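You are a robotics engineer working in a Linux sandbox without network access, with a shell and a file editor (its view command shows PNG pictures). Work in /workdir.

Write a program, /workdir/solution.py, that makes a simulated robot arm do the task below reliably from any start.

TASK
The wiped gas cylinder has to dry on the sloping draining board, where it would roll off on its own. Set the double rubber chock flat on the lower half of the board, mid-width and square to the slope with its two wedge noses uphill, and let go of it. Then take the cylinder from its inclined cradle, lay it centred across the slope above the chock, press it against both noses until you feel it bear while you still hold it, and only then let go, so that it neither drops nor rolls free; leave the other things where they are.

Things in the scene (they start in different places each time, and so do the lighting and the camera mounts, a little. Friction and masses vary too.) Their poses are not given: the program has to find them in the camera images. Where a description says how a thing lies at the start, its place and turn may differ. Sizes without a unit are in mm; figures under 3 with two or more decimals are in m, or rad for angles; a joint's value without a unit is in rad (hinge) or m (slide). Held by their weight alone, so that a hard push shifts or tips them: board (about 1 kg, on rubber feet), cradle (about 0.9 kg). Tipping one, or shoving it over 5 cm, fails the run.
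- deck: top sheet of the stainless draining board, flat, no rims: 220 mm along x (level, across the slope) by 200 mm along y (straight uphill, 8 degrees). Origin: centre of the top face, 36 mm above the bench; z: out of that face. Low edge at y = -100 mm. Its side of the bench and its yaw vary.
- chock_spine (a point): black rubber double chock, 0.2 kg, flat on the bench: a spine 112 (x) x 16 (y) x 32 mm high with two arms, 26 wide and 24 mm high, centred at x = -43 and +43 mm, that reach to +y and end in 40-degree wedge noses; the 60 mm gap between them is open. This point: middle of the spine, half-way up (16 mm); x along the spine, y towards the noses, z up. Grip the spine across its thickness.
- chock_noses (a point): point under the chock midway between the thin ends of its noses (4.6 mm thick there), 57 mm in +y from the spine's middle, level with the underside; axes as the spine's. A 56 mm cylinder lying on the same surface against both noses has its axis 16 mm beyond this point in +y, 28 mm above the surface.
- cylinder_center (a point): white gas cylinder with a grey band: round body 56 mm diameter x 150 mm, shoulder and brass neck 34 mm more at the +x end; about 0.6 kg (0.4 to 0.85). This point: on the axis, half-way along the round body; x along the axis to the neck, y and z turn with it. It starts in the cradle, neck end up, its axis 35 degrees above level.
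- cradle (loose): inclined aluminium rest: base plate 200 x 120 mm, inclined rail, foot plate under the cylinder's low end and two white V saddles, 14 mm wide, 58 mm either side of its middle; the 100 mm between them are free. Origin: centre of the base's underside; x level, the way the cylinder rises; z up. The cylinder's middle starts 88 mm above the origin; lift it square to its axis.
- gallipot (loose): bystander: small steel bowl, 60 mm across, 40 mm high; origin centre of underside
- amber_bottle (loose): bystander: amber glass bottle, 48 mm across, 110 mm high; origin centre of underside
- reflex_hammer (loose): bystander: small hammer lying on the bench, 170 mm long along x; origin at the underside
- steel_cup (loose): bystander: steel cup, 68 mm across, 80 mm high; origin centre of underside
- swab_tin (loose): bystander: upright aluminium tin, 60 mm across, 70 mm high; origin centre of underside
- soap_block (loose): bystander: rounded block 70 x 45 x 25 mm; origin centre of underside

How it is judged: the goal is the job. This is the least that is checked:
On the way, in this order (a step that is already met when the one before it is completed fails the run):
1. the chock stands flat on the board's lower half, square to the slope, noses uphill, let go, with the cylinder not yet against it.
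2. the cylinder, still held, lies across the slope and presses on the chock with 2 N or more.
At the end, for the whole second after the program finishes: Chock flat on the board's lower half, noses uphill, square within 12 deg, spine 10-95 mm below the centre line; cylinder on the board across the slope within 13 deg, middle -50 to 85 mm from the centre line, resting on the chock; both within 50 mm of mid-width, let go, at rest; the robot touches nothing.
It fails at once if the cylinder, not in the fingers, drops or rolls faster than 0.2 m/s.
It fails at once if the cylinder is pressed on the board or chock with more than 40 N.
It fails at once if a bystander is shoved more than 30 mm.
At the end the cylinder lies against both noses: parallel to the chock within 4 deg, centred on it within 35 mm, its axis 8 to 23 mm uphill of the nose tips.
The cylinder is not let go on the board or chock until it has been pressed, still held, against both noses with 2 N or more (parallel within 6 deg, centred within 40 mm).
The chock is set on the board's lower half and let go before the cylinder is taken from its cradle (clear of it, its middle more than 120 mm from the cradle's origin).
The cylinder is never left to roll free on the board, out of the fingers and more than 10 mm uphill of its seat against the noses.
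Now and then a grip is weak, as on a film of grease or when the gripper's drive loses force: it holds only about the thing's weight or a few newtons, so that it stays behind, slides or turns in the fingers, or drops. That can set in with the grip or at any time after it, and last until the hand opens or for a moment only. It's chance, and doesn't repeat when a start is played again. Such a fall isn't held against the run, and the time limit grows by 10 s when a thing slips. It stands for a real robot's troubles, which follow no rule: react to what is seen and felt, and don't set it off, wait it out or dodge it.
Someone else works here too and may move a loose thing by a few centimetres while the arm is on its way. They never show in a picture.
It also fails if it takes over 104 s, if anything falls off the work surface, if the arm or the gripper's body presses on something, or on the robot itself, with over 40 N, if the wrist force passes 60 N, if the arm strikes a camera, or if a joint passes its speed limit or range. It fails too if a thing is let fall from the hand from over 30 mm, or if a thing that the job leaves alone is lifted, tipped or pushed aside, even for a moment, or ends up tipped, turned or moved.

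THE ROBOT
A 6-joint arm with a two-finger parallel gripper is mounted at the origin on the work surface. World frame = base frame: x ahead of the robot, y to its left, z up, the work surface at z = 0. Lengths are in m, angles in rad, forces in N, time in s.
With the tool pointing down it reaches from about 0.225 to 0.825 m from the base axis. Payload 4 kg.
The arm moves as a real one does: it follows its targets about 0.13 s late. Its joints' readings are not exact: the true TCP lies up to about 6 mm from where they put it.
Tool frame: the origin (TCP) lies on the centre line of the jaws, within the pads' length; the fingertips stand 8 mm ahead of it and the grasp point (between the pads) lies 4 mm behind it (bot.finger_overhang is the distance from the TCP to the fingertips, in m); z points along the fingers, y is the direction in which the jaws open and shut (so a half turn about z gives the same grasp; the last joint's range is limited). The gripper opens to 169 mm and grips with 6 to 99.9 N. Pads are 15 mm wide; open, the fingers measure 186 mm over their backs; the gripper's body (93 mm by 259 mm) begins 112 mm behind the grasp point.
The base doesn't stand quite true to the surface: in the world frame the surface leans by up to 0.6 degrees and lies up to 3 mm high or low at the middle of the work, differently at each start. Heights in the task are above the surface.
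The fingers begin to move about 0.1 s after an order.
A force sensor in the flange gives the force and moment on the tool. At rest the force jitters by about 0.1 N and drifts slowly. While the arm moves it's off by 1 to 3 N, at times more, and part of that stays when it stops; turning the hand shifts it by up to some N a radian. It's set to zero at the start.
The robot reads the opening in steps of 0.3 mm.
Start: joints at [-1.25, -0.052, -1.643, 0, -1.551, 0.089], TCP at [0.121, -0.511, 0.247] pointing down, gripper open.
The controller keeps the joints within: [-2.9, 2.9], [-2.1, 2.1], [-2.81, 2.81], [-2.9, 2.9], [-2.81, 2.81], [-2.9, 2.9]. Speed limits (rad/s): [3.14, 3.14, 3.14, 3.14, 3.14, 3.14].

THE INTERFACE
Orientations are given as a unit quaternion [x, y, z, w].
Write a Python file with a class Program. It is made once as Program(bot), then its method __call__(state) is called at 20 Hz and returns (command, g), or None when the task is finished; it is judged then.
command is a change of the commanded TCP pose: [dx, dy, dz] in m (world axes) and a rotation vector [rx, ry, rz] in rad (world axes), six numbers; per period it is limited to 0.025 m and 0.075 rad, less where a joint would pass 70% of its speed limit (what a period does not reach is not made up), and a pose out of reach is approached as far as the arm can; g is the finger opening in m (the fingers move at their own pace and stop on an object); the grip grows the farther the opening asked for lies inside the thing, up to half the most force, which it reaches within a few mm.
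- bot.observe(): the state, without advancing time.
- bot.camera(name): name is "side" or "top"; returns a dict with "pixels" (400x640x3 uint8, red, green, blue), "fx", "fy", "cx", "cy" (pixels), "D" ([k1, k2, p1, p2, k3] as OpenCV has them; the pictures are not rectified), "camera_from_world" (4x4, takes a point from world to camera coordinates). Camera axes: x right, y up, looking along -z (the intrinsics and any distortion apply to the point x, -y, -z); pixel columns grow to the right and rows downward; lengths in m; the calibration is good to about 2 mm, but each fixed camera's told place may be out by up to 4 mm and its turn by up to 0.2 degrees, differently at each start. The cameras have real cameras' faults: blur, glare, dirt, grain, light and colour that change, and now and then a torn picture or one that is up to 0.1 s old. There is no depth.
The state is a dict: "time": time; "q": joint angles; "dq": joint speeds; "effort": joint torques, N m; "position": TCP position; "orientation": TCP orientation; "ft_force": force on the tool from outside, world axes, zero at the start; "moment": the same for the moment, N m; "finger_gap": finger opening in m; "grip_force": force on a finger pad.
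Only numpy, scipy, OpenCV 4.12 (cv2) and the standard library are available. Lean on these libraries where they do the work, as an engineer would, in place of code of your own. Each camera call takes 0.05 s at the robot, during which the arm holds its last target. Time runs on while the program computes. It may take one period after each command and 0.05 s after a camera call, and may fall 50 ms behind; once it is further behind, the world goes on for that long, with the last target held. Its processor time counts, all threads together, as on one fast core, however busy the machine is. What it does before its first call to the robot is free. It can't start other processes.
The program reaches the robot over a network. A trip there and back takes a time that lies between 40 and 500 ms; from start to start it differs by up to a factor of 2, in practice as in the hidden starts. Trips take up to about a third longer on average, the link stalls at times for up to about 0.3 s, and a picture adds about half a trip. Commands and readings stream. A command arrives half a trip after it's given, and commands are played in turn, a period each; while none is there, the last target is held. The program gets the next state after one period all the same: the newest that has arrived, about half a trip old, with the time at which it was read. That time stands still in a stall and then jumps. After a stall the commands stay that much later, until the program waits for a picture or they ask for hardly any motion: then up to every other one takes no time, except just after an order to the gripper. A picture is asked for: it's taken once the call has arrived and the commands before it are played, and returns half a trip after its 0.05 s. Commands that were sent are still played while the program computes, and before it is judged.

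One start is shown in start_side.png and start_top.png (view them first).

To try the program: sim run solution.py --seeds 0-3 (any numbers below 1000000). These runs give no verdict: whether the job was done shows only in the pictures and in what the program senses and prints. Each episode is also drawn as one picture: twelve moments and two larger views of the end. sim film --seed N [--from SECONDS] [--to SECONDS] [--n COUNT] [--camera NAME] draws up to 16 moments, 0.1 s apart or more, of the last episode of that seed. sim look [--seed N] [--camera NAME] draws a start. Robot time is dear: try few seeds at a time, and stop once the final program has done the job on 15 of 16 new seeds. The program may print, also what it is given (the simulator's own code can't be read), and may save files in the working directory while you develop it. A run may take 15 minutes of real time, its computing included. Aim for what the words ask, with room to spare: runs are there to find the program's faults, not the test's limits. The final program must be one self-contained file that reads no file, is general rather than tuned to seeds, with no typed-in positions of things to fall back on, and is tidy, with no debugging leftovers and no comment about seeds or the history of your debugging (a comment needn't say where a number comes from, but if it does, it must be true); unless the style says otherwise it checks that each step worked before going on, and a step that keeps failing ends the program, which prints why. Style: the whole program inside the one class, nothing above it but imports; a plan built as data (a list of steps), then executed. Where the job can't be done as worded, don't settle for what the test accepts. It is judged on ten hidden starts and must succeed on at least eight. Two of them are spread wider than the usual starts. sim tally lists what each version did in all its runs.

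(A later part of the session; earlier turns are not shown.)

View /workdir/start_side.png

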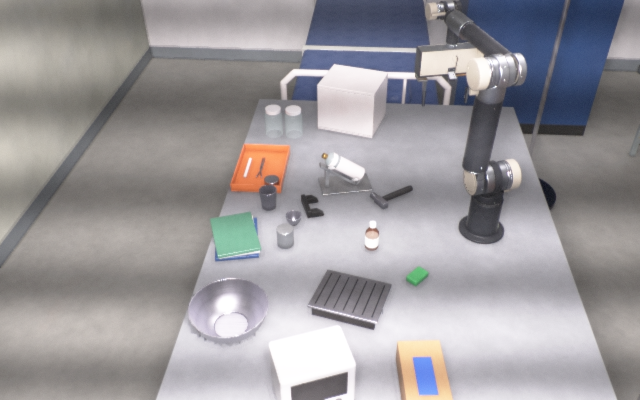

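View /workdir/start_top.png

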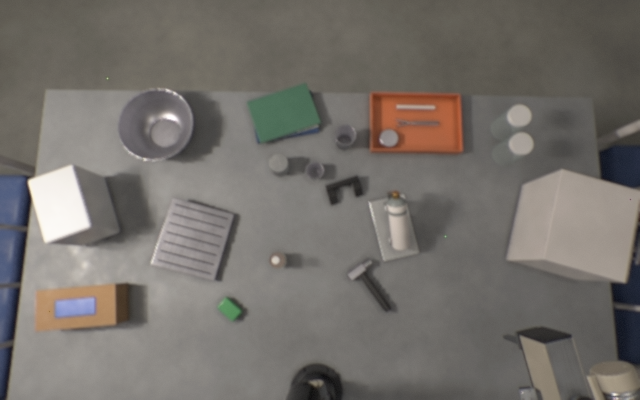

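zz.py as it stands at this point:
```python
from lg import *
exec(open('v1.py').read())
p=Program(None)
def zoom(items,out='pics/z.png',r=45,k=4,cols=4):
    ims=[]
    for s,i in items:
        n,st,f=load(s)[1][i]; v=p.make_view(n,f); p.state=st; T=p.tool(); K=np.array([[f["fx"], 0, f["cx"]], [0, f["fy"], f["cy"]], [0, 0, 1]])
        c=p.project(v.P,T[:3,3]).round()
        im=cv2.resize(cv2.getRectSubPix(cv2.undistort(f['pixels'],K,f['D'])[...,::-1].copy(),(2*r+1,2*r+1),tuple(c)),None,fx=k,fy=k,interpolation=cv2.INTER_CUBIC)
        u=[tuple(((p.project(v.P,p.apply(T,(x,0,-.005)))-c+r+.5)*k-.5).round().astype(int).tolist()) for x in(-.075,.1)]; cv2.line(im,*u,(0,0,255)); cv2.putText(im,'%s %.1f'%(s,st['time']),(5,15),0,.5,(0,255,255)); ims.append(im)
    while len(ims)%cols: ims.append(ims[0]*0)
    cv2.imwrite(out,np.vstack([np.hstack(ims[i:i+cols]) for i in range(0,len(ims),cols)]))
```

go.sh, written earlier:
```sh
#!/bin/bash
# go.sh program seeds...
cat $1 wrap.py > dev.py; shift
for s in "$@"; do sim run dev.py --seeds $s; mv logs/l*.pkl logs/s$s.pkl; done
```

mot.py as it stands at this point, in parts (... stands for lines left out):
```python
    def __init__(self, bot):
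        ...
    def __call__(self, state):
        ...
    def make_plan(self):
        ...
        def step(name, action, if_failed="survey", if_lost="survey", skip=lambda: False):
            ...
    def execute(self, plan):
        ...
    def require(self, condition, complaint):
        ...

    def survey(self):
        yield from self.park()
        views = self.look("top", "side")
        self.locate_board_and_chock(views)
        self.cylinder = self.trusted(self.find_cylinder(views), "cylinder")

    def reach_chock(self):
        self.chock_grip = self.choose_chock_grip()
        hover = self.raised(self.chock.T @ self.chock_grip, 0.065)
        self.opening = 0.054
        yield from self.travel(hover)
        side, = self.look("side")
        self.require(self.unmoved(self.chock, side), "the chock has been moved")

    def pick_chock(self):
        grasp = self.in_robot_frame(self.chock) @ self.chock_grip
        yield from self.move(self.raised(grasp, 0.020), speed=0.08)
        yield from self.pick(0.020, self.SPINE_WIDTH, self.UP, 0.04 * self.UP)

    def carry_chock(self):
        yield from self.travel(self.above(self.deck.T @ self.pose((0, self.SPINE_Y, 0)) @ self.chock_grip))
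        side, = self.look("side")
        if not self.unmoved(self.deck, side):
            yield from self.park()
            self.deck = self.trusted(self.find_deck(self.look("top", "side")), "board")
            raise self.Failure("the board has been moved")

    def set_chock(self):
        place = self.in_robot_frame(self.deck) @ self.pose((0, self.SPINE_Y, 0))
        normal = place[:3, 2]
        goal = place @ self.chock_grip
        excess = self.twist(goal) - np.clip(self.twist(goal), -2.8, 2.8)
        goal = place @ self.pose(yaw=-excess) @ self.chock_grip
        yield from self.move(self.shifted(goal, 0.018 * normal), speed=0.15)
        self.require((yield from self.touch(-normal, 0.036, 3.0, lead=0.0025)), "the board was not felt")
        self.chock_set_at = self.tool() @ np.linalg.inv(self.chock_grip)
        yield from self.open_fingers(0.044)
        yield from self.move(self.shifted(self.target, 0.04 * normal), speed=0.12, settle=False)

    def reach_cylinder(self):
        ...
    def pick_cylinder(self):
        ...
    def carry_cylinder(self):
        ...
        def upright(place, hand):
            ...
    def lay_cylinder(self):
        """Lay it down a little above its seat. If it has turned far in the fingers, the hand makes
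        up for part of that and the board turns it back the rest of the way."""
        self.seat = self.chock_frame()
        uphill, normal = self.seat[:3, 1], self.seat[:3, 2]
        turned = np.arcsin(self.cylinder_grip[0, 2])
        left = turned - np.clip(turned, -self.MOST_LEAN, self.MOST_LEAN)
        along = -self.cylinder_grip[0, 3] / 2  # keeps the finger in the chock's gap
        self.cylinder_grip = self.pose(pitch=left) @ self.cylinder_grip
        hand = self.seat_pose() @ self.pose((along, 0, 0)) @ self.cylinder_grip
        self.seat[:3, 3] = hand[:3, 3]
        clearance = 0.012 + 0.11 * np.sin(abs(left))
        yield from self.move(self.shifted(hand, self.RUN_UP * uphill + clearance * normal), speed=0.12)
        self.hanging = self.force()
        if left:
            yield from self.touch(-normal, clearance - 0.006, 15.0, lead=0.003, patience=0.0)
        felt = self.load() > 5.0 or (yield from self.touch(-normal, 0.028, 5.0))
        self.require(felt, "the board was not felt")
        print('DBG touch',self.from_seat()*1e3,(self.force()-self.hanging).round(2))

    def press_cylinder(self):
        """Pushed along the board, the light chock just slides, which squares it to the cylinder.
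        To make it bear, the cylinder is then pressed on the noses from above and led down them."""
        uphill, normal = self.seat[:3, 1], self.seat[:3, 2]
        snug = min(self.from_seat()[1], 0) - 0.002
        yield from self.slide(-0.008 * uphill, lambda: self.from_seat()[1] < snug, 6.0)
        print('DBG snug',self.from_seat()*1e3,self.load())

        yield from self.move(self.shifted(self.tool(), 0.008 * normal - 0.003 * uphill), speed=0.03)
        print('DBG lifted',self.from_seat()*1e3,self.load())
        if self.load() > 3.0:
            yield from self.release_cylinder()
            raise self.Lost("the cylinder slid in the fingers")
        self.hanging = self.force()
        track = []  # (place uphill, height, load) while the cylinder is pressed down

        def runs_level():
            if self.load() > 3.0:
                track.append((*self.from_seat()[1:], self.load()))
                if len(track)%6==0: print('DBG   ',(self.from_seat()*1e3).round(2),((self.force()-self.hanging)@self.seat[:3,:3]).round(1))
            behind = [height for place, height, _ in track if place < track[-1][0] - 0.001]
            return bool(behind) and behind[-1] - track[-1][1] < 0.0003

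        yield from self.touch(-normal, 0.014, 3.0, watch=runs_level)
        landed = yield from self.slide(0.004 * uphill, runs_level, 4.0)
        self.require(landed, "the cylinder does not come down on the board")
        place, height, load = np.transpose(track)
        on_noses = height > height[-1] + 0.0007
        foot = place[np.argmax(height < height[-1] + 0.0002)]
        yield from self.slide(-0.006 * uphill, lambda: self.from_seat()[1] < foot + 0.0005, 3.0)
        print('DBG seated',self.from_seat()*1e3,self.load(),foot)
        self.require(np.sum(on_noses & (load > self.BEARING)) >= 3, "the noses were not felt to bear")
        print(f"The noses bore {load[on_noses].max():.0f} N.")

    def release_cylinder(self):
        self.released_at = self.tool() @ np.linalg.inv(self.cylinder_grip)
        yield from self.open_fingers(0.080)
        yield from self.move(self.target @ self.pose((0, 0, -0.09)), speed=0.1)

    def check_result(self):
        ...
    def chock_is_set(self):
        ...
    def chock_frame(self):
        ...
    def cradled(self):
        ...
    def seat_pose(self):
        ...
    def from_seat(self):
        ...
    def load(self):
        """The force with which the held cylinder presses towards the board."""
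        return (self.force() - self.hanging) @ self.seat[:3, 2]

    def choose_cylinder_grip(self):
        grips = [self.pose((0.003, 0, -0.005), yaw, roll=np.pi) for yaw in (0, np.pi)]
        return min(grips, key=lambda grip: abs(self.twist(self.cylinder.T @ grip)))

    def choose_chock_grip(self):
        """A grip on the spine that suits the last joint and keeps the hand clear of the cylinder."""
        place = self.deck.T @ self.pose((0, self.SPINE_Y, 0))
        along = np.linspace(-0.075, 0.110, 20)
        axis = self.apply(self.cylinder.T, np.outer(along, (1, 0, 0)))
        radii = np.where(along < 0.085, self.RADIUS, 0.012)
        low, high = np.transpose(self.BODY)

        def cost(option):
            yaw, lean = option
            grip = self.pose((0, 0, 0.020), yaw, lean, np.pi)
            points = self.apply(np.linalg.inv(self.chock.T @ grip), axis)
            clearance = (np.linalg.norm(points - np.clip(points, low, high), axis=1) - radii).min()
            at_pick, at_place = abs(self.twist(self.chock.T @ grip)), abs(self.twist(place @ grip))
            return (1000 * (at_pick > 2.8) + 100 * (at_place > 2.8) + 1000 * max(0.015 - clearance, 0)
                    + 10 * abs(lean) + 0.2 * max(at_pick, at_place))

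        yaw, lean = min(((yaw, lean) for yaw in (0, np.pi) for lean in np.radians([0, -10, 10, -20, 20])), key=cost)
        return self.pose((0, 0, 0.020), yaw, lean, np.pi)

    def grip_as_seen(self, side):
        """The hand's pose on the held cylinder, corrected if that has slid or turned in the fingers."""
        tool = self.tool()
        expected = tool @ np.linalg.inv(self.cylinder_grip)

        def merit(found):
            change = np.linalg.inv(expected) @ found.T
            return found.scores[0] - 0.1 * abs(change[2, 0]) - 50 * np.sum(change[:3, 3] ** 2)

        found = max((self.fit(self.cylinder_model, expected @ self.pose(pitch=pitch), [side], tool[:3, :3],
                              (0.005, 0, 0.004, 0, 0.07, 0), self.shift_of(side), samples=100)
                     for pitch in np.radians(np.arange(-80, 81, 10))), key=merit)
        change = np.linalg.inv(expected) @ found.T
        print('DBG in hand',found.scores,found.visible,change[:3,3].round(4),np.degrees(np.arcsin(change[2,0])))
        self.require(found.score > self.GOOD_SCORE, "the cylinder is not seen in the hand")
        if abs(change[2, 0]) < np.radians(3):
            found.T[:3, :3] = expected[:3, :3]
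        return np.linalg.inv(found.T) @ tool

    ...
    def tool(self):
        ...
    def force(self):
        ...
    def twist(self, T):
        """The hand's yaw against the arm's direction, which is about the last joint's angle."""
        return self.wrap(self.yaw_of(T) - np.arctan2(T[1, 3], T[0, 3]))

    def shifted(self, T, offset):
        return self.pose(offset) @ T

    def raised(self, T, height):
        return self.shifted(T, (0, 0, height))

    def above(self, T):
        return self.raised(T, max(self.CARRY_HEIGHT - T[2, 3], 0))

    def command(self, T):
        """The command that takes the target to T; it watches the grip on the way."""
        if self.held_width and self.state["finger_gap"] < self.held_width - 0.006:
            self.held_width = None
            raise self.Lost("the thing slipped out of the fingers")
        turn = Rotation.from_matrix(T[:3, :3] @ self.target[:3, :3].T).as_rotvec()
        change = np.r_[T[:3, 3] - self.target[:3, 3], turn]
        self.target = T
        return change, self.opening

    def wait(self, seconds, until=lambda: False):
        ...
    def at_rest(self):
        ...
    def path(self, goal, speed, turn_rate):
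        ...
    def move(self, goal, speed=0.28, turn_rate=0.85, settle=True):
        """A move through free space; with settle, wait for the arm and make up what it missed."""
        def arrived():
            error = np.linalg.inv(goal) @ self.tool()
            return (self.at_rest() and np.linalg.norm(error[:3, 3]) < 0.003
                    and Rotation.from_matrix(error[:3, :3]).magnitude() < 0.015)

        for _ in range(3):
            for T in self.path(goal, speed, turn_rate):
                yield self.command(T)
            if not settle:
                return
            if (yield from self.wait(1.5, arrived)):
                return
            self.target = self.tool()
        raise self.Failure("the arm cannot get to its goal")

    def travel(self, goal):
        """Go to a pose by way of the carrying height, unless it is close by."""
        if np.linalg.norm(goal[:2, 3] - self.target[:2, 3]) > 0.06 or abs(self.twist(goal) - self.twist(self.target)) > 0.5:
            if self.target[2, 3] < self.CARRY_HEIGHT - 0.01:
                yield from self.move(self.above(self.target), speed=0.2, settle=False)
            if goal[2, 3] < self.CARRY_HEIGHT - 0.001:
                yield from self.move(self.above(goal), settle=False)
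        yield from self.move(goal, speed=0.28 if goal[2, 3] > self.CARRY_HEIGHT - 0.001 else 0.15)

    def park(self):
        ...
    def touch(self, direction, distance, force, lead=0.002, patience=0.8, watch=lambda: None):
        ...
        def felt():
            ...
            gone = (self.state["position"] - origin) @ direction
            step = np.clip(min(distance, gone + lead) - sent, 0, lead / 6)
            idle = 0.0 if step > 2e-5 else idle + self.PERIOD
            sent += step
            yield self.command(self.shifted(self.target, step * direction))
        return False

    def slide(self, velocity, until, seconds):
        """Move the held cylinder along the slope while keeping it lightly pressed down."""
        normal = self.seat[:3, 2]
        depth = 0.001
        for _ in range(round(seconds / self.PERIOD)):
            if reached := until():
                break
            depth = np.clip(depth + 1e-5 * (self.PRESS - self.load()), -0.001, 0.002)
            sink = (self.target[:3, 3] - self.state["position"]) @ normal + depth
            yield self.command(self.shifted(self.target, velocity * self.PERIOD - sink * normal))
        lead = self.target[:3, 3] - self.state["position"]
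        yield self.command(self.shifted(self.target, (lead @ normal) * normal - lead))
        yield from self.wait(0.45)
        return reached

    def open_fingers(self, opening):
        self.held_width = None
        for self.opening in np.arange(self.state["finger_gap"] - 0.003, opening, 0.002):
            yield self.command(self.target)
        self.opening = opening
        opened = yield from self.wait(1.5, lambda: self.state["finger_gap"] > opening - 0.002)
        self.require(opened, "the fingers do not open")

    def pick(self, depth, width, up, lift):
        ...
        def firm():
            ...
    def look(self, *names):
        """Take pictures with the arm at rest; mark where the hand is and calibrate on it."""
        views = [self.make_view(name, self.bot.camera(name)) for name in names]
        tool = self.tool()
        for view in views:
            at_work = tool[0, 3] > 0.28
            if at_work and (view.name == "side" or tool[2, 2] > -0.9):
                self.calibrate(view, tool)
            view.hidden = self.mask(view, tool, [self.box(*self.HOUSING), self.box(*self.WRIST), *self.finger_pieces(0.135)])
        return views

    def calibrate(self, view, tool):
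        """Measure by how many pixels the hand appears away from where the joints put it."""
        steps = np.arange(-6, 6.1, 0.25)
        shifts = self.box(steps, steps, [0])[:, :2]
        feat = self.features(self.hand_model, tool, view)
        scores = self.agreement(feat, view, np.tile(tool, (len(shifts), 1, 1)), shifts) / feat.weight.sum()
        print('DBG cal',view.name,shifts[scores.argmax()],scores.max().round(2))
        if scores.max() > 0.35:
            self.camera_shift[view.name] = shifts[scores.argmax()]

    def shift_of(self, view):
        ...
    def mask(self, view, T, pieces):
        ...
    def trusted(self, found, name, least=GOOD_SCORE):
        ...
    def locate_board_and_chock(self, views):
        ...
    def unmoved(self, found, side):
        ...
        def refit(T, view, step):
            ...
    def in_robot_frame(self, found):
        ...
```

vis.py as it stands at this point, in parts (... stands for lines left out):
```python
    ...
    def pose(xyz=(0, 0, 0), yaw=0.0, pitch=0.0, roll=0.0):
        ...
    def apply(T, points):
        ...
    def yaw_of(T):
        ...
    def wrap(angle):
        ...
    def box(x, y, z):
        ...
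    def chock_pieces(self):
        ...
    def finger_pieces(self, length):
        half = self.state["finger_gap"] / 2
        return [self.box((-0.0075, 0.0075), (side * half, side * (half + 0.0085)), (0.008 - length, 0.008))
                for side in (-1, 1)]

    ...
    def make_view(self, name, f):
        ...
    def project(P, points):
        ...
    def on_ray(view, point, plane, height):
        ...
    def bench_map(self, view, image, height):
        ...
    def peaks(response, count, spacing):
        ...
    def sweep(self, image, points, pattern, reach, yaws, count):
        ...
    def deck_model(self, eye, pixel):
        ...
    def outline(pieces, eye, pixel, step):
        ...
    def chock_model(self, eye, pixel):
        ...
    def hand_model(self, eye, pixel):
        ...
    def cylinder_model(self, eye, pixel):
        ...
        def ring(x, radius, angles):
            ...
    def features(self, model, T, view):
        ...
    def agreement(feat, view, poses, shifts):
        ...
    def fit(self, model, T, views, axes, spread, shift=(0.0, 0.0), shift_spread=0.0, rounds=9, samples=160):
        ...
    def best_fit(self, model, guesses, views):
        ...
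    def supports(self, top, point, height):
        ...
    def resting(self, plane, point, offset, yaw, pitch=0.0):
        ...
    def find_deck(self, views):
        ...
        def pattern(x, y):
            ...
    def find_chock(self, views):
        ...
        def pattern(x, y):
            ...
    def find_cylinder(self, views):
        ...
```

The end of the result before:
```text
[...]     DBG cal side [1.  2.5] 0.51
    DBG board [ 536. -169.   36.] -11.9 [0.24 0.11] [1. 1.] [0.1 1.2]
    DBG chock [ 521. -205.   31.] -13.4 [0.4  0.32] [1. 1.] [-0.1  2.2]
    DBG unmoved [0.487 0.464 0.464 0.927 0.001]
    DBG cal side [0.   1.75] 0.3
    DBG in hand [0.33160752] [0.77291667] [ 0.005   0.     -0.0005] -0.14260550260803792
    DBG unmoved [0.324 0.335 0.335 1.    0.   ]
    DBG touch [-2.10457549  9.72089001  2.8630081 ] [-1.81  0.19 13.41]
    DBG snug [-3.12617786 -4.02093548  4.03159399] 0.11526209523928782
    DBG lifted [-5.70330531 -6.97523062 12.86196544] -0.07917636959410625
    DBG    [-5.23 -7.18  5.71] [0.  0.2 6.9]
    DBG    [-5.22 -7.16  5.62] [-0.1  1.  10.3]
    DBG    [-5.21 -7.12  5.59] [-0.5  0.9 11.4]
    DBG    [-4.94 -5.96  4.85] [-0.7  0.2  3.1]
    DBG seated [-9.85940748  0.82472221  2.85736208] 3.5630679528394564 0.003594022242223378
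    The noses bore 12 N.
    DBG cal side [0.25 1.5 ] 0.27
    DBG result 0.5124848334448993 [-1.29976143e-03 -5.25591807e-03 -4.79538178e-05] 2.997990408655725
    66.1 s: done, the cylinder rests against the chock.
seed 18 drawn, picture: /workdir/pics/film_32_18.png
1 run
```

```bash
cd /workdir; python3 -c "
from zz import *
plot(9,13,21); plot(18,50,64,'pics/p2.png')"; sim film --seed 9 --from 17.5 --to 20.5 --n 6
```

View /workdir/pics/film_31_9.png

View /workdir/pics/p.png

View /workdir/pics/p2.png

```text
picture: /workdir/pics/part_0_9.png
```

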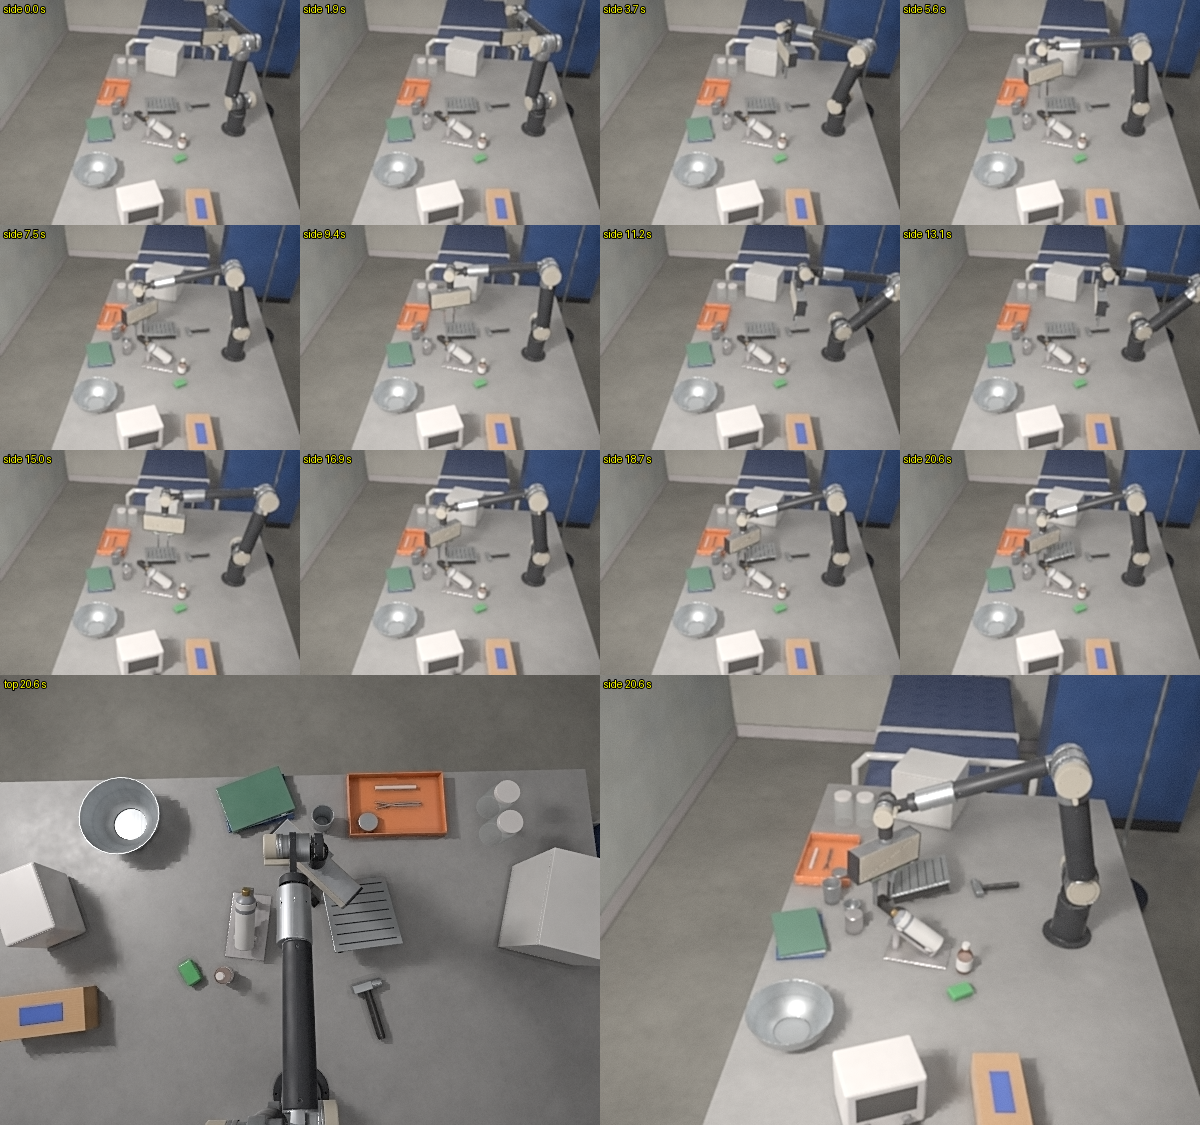

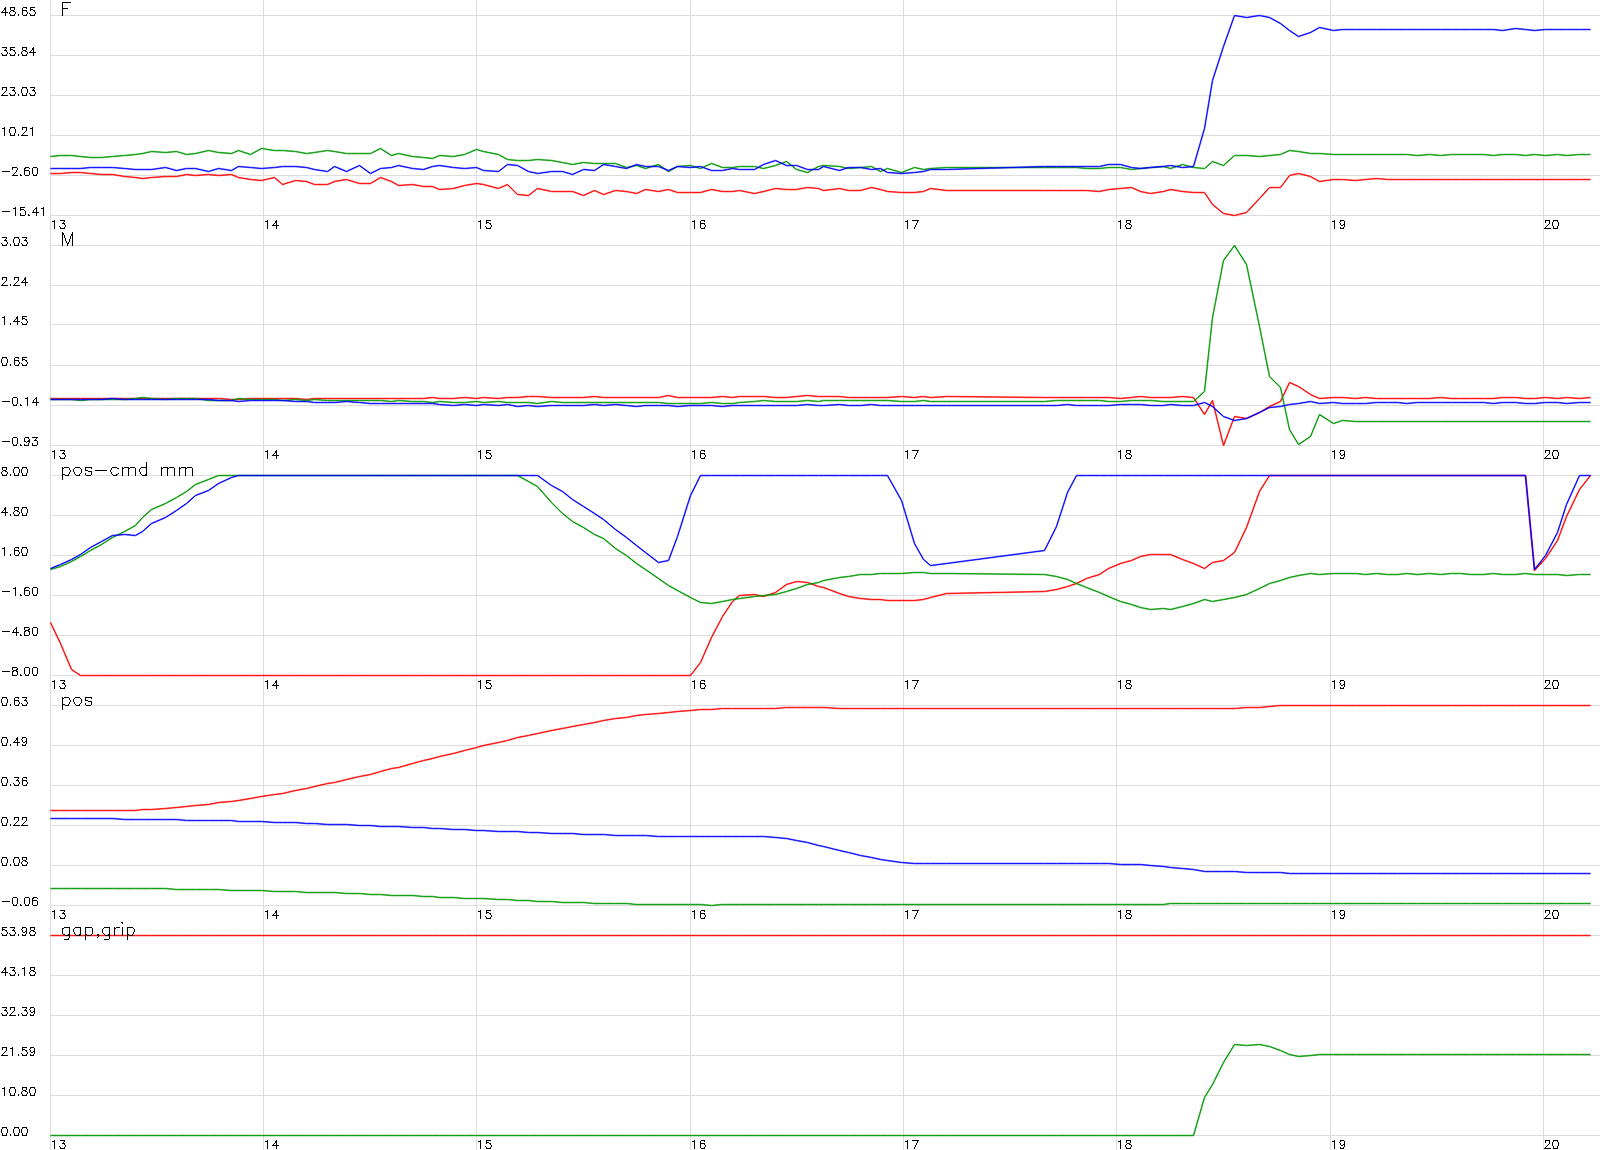

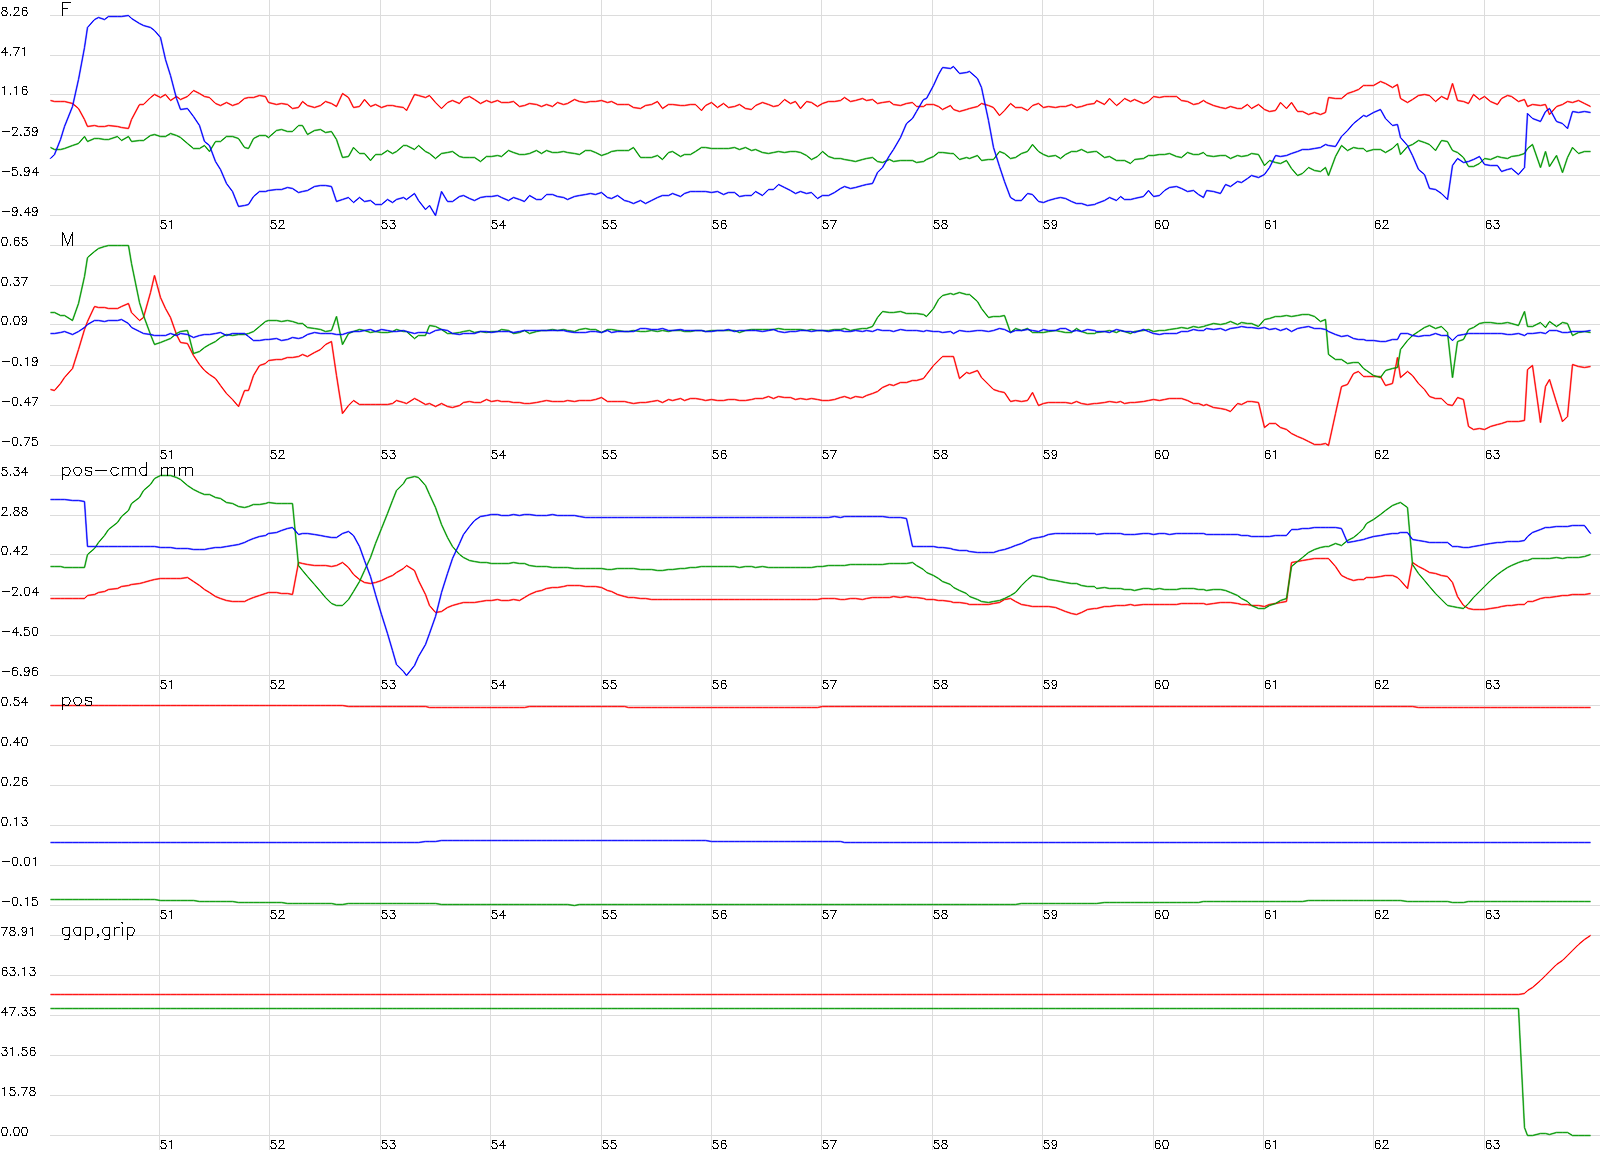

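```bash
cd /workdir; python3 - <<'E'
s=open('mot.py').read()
def rep(a,b,new):
    global s
    i=s.index(a); j=s.index(b,i); s=s[:i]+new+s[j:]
rep("    def reach_chock(","    def carry_chock",'''    def reach_chock(self):
        self.chock_grip = self.choose_chock_grip()
        self.opening = self.CHOCK_OPENING
        yield from self.travel(self.shifted(self.chock.T @ self.chock_grip, 0.065 * self.UP))
        side, = self.look("side")
        self.require(self.unmoved(self.chock, side), "the chock has been moved")

    def pick_chock(self):
        """Close to the board, feel the way from higher up and draw the chock out before lifting."""
        up = self.chock.T[:3, 2]
        feel = 0.028 if self.finger_clearance(self.chock_grip) > 0.012 else 0.048
        outline = self.apply(self.chock.T, np.vstack(self.chock_pieces()))
        ways = [d * np.array([np.cos(a), np.sin(a), 0]) for d in np.arange(0, 0.05, 0.004) for a in np.arange(0, 6.2, 0.4)]
        way_out = next((way for way in ways if self.deck_clearance(outline + way) > 0.006), ways[0])
        yield from self.move(self.shifted(self.in_robot_frame(self.chock) @ self.chock_grip, feel * up), speed=0.08)
        self.chock_grip[1, 3] = 0  # closing centres the spine
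        yield from self.pick(feel, self.SPINE_WIDTH, up, way_out + (0.005 if way_out.any() else 0.04) * up)

''')
rep("    def choose_chock_grip","    def grip_as_seen",'''    def deck_clearance(self, points):
        """How far points beside the board stay from its outline; unbounded if the chock is on it."""
        if self.chock.T[2, 3] > 0.01:
            return np.inf
        beyond = abs(self.apply(np.linalg.inv(self.deck.T), points * (1, 1, 0) + self.DECK_HEIGHT * self.UP)[:, :2]) - self.DECK_HALF
        return (np.linalg.norm(beyond.clip(0), axis=1) + beyond.max(axis=1).clip(None, 0)).min()

    def finger_clearance(self, grip):
        reach = self.CHOCK_OPENING / 2 + self.FINGER[1]
        tips = self.box(np.linspace(-0.5, 0.5, 5) * self.FINGER[0], (-reach, reach), (0.008, -0.03))
        return self.deck_clearance(self.apply(self.chock.T @ grip, tips))

    def choose_chock_grip(self):
        """A grip on the spine that suits the last joint and stays clear of cylinder and board."""
        place = self.deck.T @ self.pose((0, self.SPINE_Y, 0))
        stations = np.linspace(-0.075, 0.110, 20)
        axis = self.apply(self.cylinder.T, np.outer(stations, (1, 0, 0)))
        radii = np.where(stations < 0.085, self.RADIUS, 0.012)
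        low, high = np.transpose(self.BODY)

        def cost(grip):
            points = self.apply(np.linalg.inv(self.chock.T @ grip), axis)
            body_clearance = (np.linalg.norm(points - np.clip(points, low, high), axis=1) - radii).min()
            at_pick, at_place = abs(self.twist(self.chock.T @ grip)), abs(self.twist(place @ grip))
            return (1000 * (at_pick > self.MOST_TWIST) + 100 * (at_place > self.MOST_TWIST) + 0.2 * max(at_pick, at_place)
                    + 1000 * max(0.015 - body_clearance, 0) + 1000 * max(0.010 - self.finger_clearance(grip), 0)
                    + 200 * abs(grip[0, 3]) + 400 * abs(grip[1, 3]) + 15 * abs(grip[2, 0]))

        return min((self.pose((along, across, 0.020), yaw, lean, np.pi)
                    for along in (0, -0.012, 0.012) for across in (0, -0.006, 0.006)
                    for yaw in (0, np.pi) for lean in np.radians([0, -10, 10, -20, 20])), key=cost)

''')
s=s.replace("np.clip(self.twist(goal), -2.8, 2.8)","np.clip(self.twist(goal), -self.MOST_TWIST, self.MOST_TWIST)")
rep("    def raised(","    def command(",'''    def above(self, T):
        return self.shifted(T, max(self.CARRY_HEIGHT - T[2, 3], 0) * self.UP)

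''')
s=s.replace('''        self.hanging = self.force()
        if left:''','''        yield from self.tare()
        if left:''')
s=s.replace('''        self.hanging = self.force()
        track''','''        yield from self.tare()
        track''')
s=s.replace("yield from self.slide(-0.008 * uphill, lambda","yield from self.slide(-0.008 * uphill, 0.0015, lambda").replace("self.slide(0.004 * uphill, runs","self.slide(0.004 * uphill, 0.0023, runs")
s=s.replace("yield from self.touch(-normal, 0.014, 3.0, watch=runs_level)","yield from self.touch(-normal, 0.014, 3.0, watch=runs_level)").replace("0.008 * normal - 0.003 * uphill","0.007 * normal - 0.003 * uphill")
rep("        foot = place[","    def release_cyl",'''        foot = np.median((place + (height - height[-1]) / np.tan(self.WEDGE))[on_noses]) if on_noses.any() else place[0]
        yield from self.slide(-0.006 * uphill, 0.0012, lambda: self.from_seat()[1] < foot + 0.0007, 3.0)
        print('DBG seated',self.from_seat()*1e3,self.load(),foot)
        self.require(np.sum(on_noses & (load > self.BEARING)) >= 3, "the noses were not felt to bear")
        print(f"The noses bore {load[on_noses].max():.0f} N.")

''')
rep("    def slide(","    def open_fingers",'''    def tare(self):
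        """With the arm at rest in free space, take the target and the force's zero afresh."""
        yield from self.wait(0.25)
        self.target, self.hanging = self.tool(), self.force()

    def slide(self, velocity, depth, until, seconds):
        """Move the held cylinder along the slope, kept down by a target that lies `depth` too low."""
        normal, direction = self.seat[:3, 2], velocity / np.linalg.norm(velocity)
        for _ in range(round(seconds / self.PERIOD)):
            if reached := until():
                break
            depth = np.clip(depth + 1e-5 * (self.PRESS - self.load()), 0, 0.003)
            sink = (self.target[:3, 3] - self.state["position"]) @ normal + depth
            yield self.command(self.shifted(self.target, velocity * self.PERIOD - sink * normal))
        lead = (self.target[:3, 3] - self.state["position"]) @ direction
        yield self.command(self.shifted(self.target, -max(lead - 0.001, 0) * direction))
        yield from self.wait(0.45)
        return reached

''')
rep("        for _ in range(3):\n            for T in self.path","    def travel",'''        def blocked():
            return descends and self.force()[2] - free[2] > 18.0

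        start, free = self.target, self.force()
        descends = goal[2, 3] < start[2, 3] - 0.005
        for _ in range(2):
            for T in self.path(goal, speed, turn_rate):
                if blocked():
                    break
                yield self.command(T)
            done = not settle or (yield from self.wait(1.5, lambda: arrived() or blocked()))
            if blocked():
                yield from self.move(self.shifted(self.tool(), 0.04 * self.UP), speed=0.15)
                raise self.Failure("the hand met something on its way down")
            if done:
                return
            self.target = self.tool()
        raise self.Failure("the arm cannot get to its goal")

''')
s=s.replace('''        tool = self.tool()
        for view in views:''','''        self.state = self.bot.observe()
        self.target = tool = self.tool()
        for view in views:''').replace("scores.max() > 0.35","scores.max() > 0.3")
open('mot.py','w').write(s)
s=open('head.py').read()
s=s.replace("    RADIUS =","    WEDGE = np.radians(40)\n    RADIUS =").replace("    WRIST =","    FINGER = (0.015, 0.0085)  # width and thickness\n    WRIST =").replace("    RUN_UP =","    CHOCK_OPENING = 0.042\n    MOST_TWIST = 2.8  # of the last joint\n    RUN_UP =")
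open('head.py','w').write(s)
s=open('vis.py').read()
s=s.replace('''        return [self.box((-0.0075, 0.0075), (side * half, side * (half + 0.0085)), (0.008 - length, 0.008))''','''        width, thickness = self.FINGER
        return [self.box((-width / 2, width / 2), (side * half, side * (half + thickness)), (0.008 - length, 0.008))''')
open('vis.py','w').write(s)
E
cat head.py mot.py vis.py > v1.py; ./go.sh v1.py 9 18 4 | grep -v 'delta\|local\|cal \|unmoved'
```

```text
seed 9: ran (72.02 s, 1.58 s of it while the program computed)
  peaks (forces smoothed over 0.04 s; joint_speed as a share of its limit): {'wrist_N': 14.35, 'joint_speed': 0.68}; upsets: ['chock was moved 22 mm at 5.0 s']
  printed:
    DBG board [ 506. -191.   36.] 7.8 [0.38 0.37] [1. 1.] [-0.1  2.8]
    DBG chock [642. -43.   0.] 136.0 [0.38 0.38] [1. 1.] [-0.1  3.2]
    DBG cylinder [496. 152.  88.] -8.1 [0.31 0.58] [1. 1.] [0.3 2.9]
    7.5 s: 'reach for the chock' failed: the chock has been moved
    DBG board [ 506. -190.   36.] 7.8 [0.38 0.37] [1. 1.] [-0.1  2.5]
    DBG chock [622. -54.   0.] 135.3 [0.32 0.35] [1. 1.] [-0.5  3.2]
    DBG cylinder [496. 152.  88.] -8.0 [0.31 0.58] [1. 1.] [0.3 2.8]
    DBG board [ 506. -190.   36.] 8.0 [0.19 0.18] [1.   0.95] [-0.1  2.8]
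    DBG chock [ 503. -232.   30.] 8.1 [0.34 0.33] [1. 1.] [-0.2  3.3]
    DBG in hand [0.46252291] [0.81041667] [-0.0006 -0.      0.0026] -0.7589473490373787
    DBG touch [0.54251095 9.83181031 3.33966483] [-0.55 -1.12 13.4 ]
    DBG snug [ 1.45900953 -5.69675151  3.39893858] 18.535385800444903
    DBG lifted [ 0.62718458 -8.23806858  9.45836689] 0.6289065275970157
    DBG    [ 1.42 -8.42  5.63] [0.1 1.1 8.7]
    DBG    [ 1.55 -7.68  4.95] [-0.8  1.7 11.8]
    DBG    [ 1.81 -6.61  3.96] [-1.4  2.4 14.7]
    DBG    [ 1.93 -6.01  3.39] [-2.3  3.5 19.8]
    DBG    [ 1.91 -5.99  3.36] [-2.   3.3 21.7]
    DBG    [ 1.93 -5.87  3.37] [-1.2  1.4 18.7]
    DBG    [ 1.95 -5.81  3.4 ] [-1.4  0.4 16.7]
    DBG    [ 1.96 -5.77  3.42] [-1.5 -0.3 14.1]
    DBG seated [ 1.41001223 -6.34363902  3.43765705] 9.156544786039811 -0.005817923449052217
    The noses bore 15 N.
    DBG result 0.6240537941677087 [-2.18181197e-03 -7.44675517e-04  4.07680383e-06] 0.1087781848898274
    70.5 s: done, the cylinder rests against the chock.
seed 9 drawn, picture: /workdir/pics/film_33_9.png
1 run
seed 18: ran (66.45 s, 1.59 s of it while the program computed)
  peaks (forces smoothed over 0.04 s; joint_speed as a share of its limit): {'wrist_N': 12.59, 'joint_speed': 0.48}; upsets: ['chock was moved 35 mm at 4.5 s']
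  printed:
    DBG board [ 536. -168.   36.] -12.1 [0.42 0.3 ] [1. 1.] [0.1 1.1]
    DBG chock [552.  89.   0.] 92.2 [0.36 0.26] [1. 1.] [-0.4  1.5]
    DBG cylinder [520. 261.  88.] -7.9 [0.33 0.54] [1. 1.] [0.2 1.3]
    6.8 s: 'reach for the chock' failed: the chock has been moved
    DBG board [ 536. -168.   36.] -12.1 [0.42 0.3 ] [1. 1.] [0.1 1.2]
    DBG chock [585. 106.   0.] 92.6 [0.36 0.17] [1. 1.] [-0.1  1.8]
    DBG cylinder [520. 261.  88.] -8.1 [0.33 0.5 ] [1. 1.] [0.2 1.4]
    DBG board [ 536. -170.   36.] -11.7 [0.23 0.12] [1. 1.] [-0.1  1.5]
    DBG chock [ 523. -211.   30.] -13.2 [0.41 0.33] [1. 1.] [0.1 2.3]
    DBG in hand [0.31323069] [0.73958333] [0.0024 0.     0.0024] 0.274804092466711
    DBG touch [-0.21365884  8.35699975  4.20889539] [-0.87  0.47 13.7 ]
    DBG snug [-0.15710752 -4.52881839  4.15473667] 14.177929217505158
    DBG lifted [-1.19840167 -7.52700635  9.01408863] -0.4032507081573612
    DBG    [-0.34 -7.88  6.8 ] [-0.8  0.9  6.6]
    DBG    [-0.29 -7.83  6.65] [-1.6  1.  12.5]
    DBG    [-0.1  -6.76  5.79] [-0.9  1.  12.8]
    DBG    [ 0.01 -5.72  4.88] [-1.   1.2 12.8]
    DBG    [ 0.07 -4.89  4.21] [-0.4  2.3 14.3]
    DBG    [ 0.06 -4.9   4.16] [-1.2  2.2 17.6]
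    DBG    [ 0.07 -4.84  4.14] [-1.6  1.  18.4]
    DBG    [ 0.06 -4.78  4.14] [-1.7  0.8 18.3]
    DBG    [ 0.05 -4.72  4.15] [-1.8 -1.7 16.9]
    DBG    [ 0.09 -4.48  4.18] [-0.9 -4.  14.8]
    DBG seated [ 0.30368257 -5.14889011  4.15290656] 18.686606007737744 -0.004833380397707355
    The noses bore 14 N.
    DBG result 0.5183582320253164 [-4.39546232e-04 -6.08279912e-04  4.16079584e-06] 2.2081952687402007
    64.9 s: done, the cylinder rests against the chock.
seed 18 drawn, picture: /workdir/pics/film_34_18.png
1 run
seed 4: ran (99.04 s, 2.09 s of it while the program computed)
  peaks (forces smoothed over 0.04 s; joint_speed as a share of its limit): {'wrist_N': 17.12, 'joint_speed': 0.41}
  printed:
    DBG board [528. 391.  36.] -12.0 [0.38 0.42] [1. 1.] [-0.7  0.8]
    DBG chock [562.  98.   0.] -79.3 [0.41 0.53] [1. 1.] [-1.5  1.6]
    DBG cylinder [ 560. -322.   88.] -27.6 [0.4  0.52] [1. 1.] [-1.4  0.5]
    DBG board [530. 395.  36.] -12.1 [0.19 0.23] [1. 1.] [-0.6  0.6]
    DBG chock [519. 347.  29.] -12.9 [0.4  0.28] [1. 1.] [-0.2  1.5]
    DBG in hand [0.35805006] [0.62361111] [-0.0032  0.      0.0001] 1.1895873742862473
    DBG touch [ 0.3943838  10.59465417  4.51543747] [-2.1  -3.16 11.99]
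    DBG snug [ 0.92569261 -4.37026362  3.96880371] 13.352844623596354
    DBG lifted [ 0.52581478 -7.43272449  9.61170886] -0.11584661468481389
    DBG    [ 1.54 -7.    6.06] [-0.3  1.   6.4]
    DBG    [ 1.53 -6.8   5.8 ] [0.1 1.7 9.4]
    DBG    [ 1.54 -5.98  4.07] [ 0.6  3.  10.7]
    DBG    [ 1.46 -5.11  2.11] [ 3.5  4.7 11. ]
    DBG    [ 1.25 -4.6   0.65] [ 2.   3.4 12. ]
    DBG    [ 0.73 -4.59 -1.14] [ 1.1  1.7 11.3]
    DBG    [ 0.43 -4.09 -2.92] [ 0.5 -0.2 11.9]
    DBG    [ 0.86 -3.11 -3.32] [-1.4 -3.  16.9]
    DBG seated [ 1.71652656 -1.8929518  -3.35137602] 19.41623419156169 0.002230214031309868
    The noses bore 12 N.
    DBG result 0.608511597712453 [ 4.59153852e-03 -1.51303754e-02 -5.75873789e-05] 0.9119243910060418
    54.8 s: 'check the result' failed: the cylinder did not stay where it was let go
    DBG board [530. 394.  36.] -12.3 [0.13 0.03] [1. 1.] [-0.7  0.9]
    DBG chock [516. 336.  28.] -12.5 [0.27 0.1 ] [1. 1.] [-1.8  0.8]
    DBG cylinder [537. 409.  67.] -12.1 [0.5  0.61] [1. 1.] [-1.   0.5]
    DBG in hand [0.3504634] [0.62083333] [-0.0078  0.      0.0011] 1.6082385013199454
    DBG board [531. 393.  36.] -12.1 [0.2  0.26] [1. 1.] [-0.7  1.3]
    DBG chock [514. 336.  28.] -13.9 [0.39 0.29] [1. 1.] [-0.8  1.7]
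    76.0 s: 'carry the cylinder' failed: the chock has been moved
    DBG in hand [0.35479835] [0.62847222] [ 0.0017  0.     -0.0006] 1.4804963683721595
    DBG touch [ 1.03156111 10.18281307  3.5998904 ] [-4.19 -1.91 12.55]
    DBG snug [ 1.40863566 -4.43303631  3.60733051] 13.566519924879195
    DBG lifted [ 0.64289171 -7.18369685  8.85698207] -1.0109084114085125
    DBG    [ 1.95 -7.06  5.64] [-0.4  0.1  5. ]
    DBG    [ 1.97 -6.87  5.4 ] [-0.5  0.6  8.2]
    DBG    [ 1.99 -6.3   4.77] [-0.3  1.7 14.6]
    DBG    [ 2.   -5.7   4.25] [-0.6  1.5 17.1]
    DBG    [ 1.98 -4.92  3.58] [-0.   0.8 16.6]
    DBG    [ 2.08 -4.73  3.53] [-3.1 -1.9 20.3]
    DBG    [ 2.21 -4.45  3.54] [-2.8 -3.6 20.4]
    DBG seated [ 2.53728004 -4.52403054  3.64209193] 13.92747634820817 -0.004672134986734716
    The noses bore 18 N.
    DBG result 0.6089064201404557 [-1.40967803e-03 -3.27794289e-03  2.60019498e-05] 0.6847237744359074
    97.5 s: done, the cylinder rests against the chock.
seed 4 drawn, picture: /workdir/pics/film_35_4.png
1 run
```

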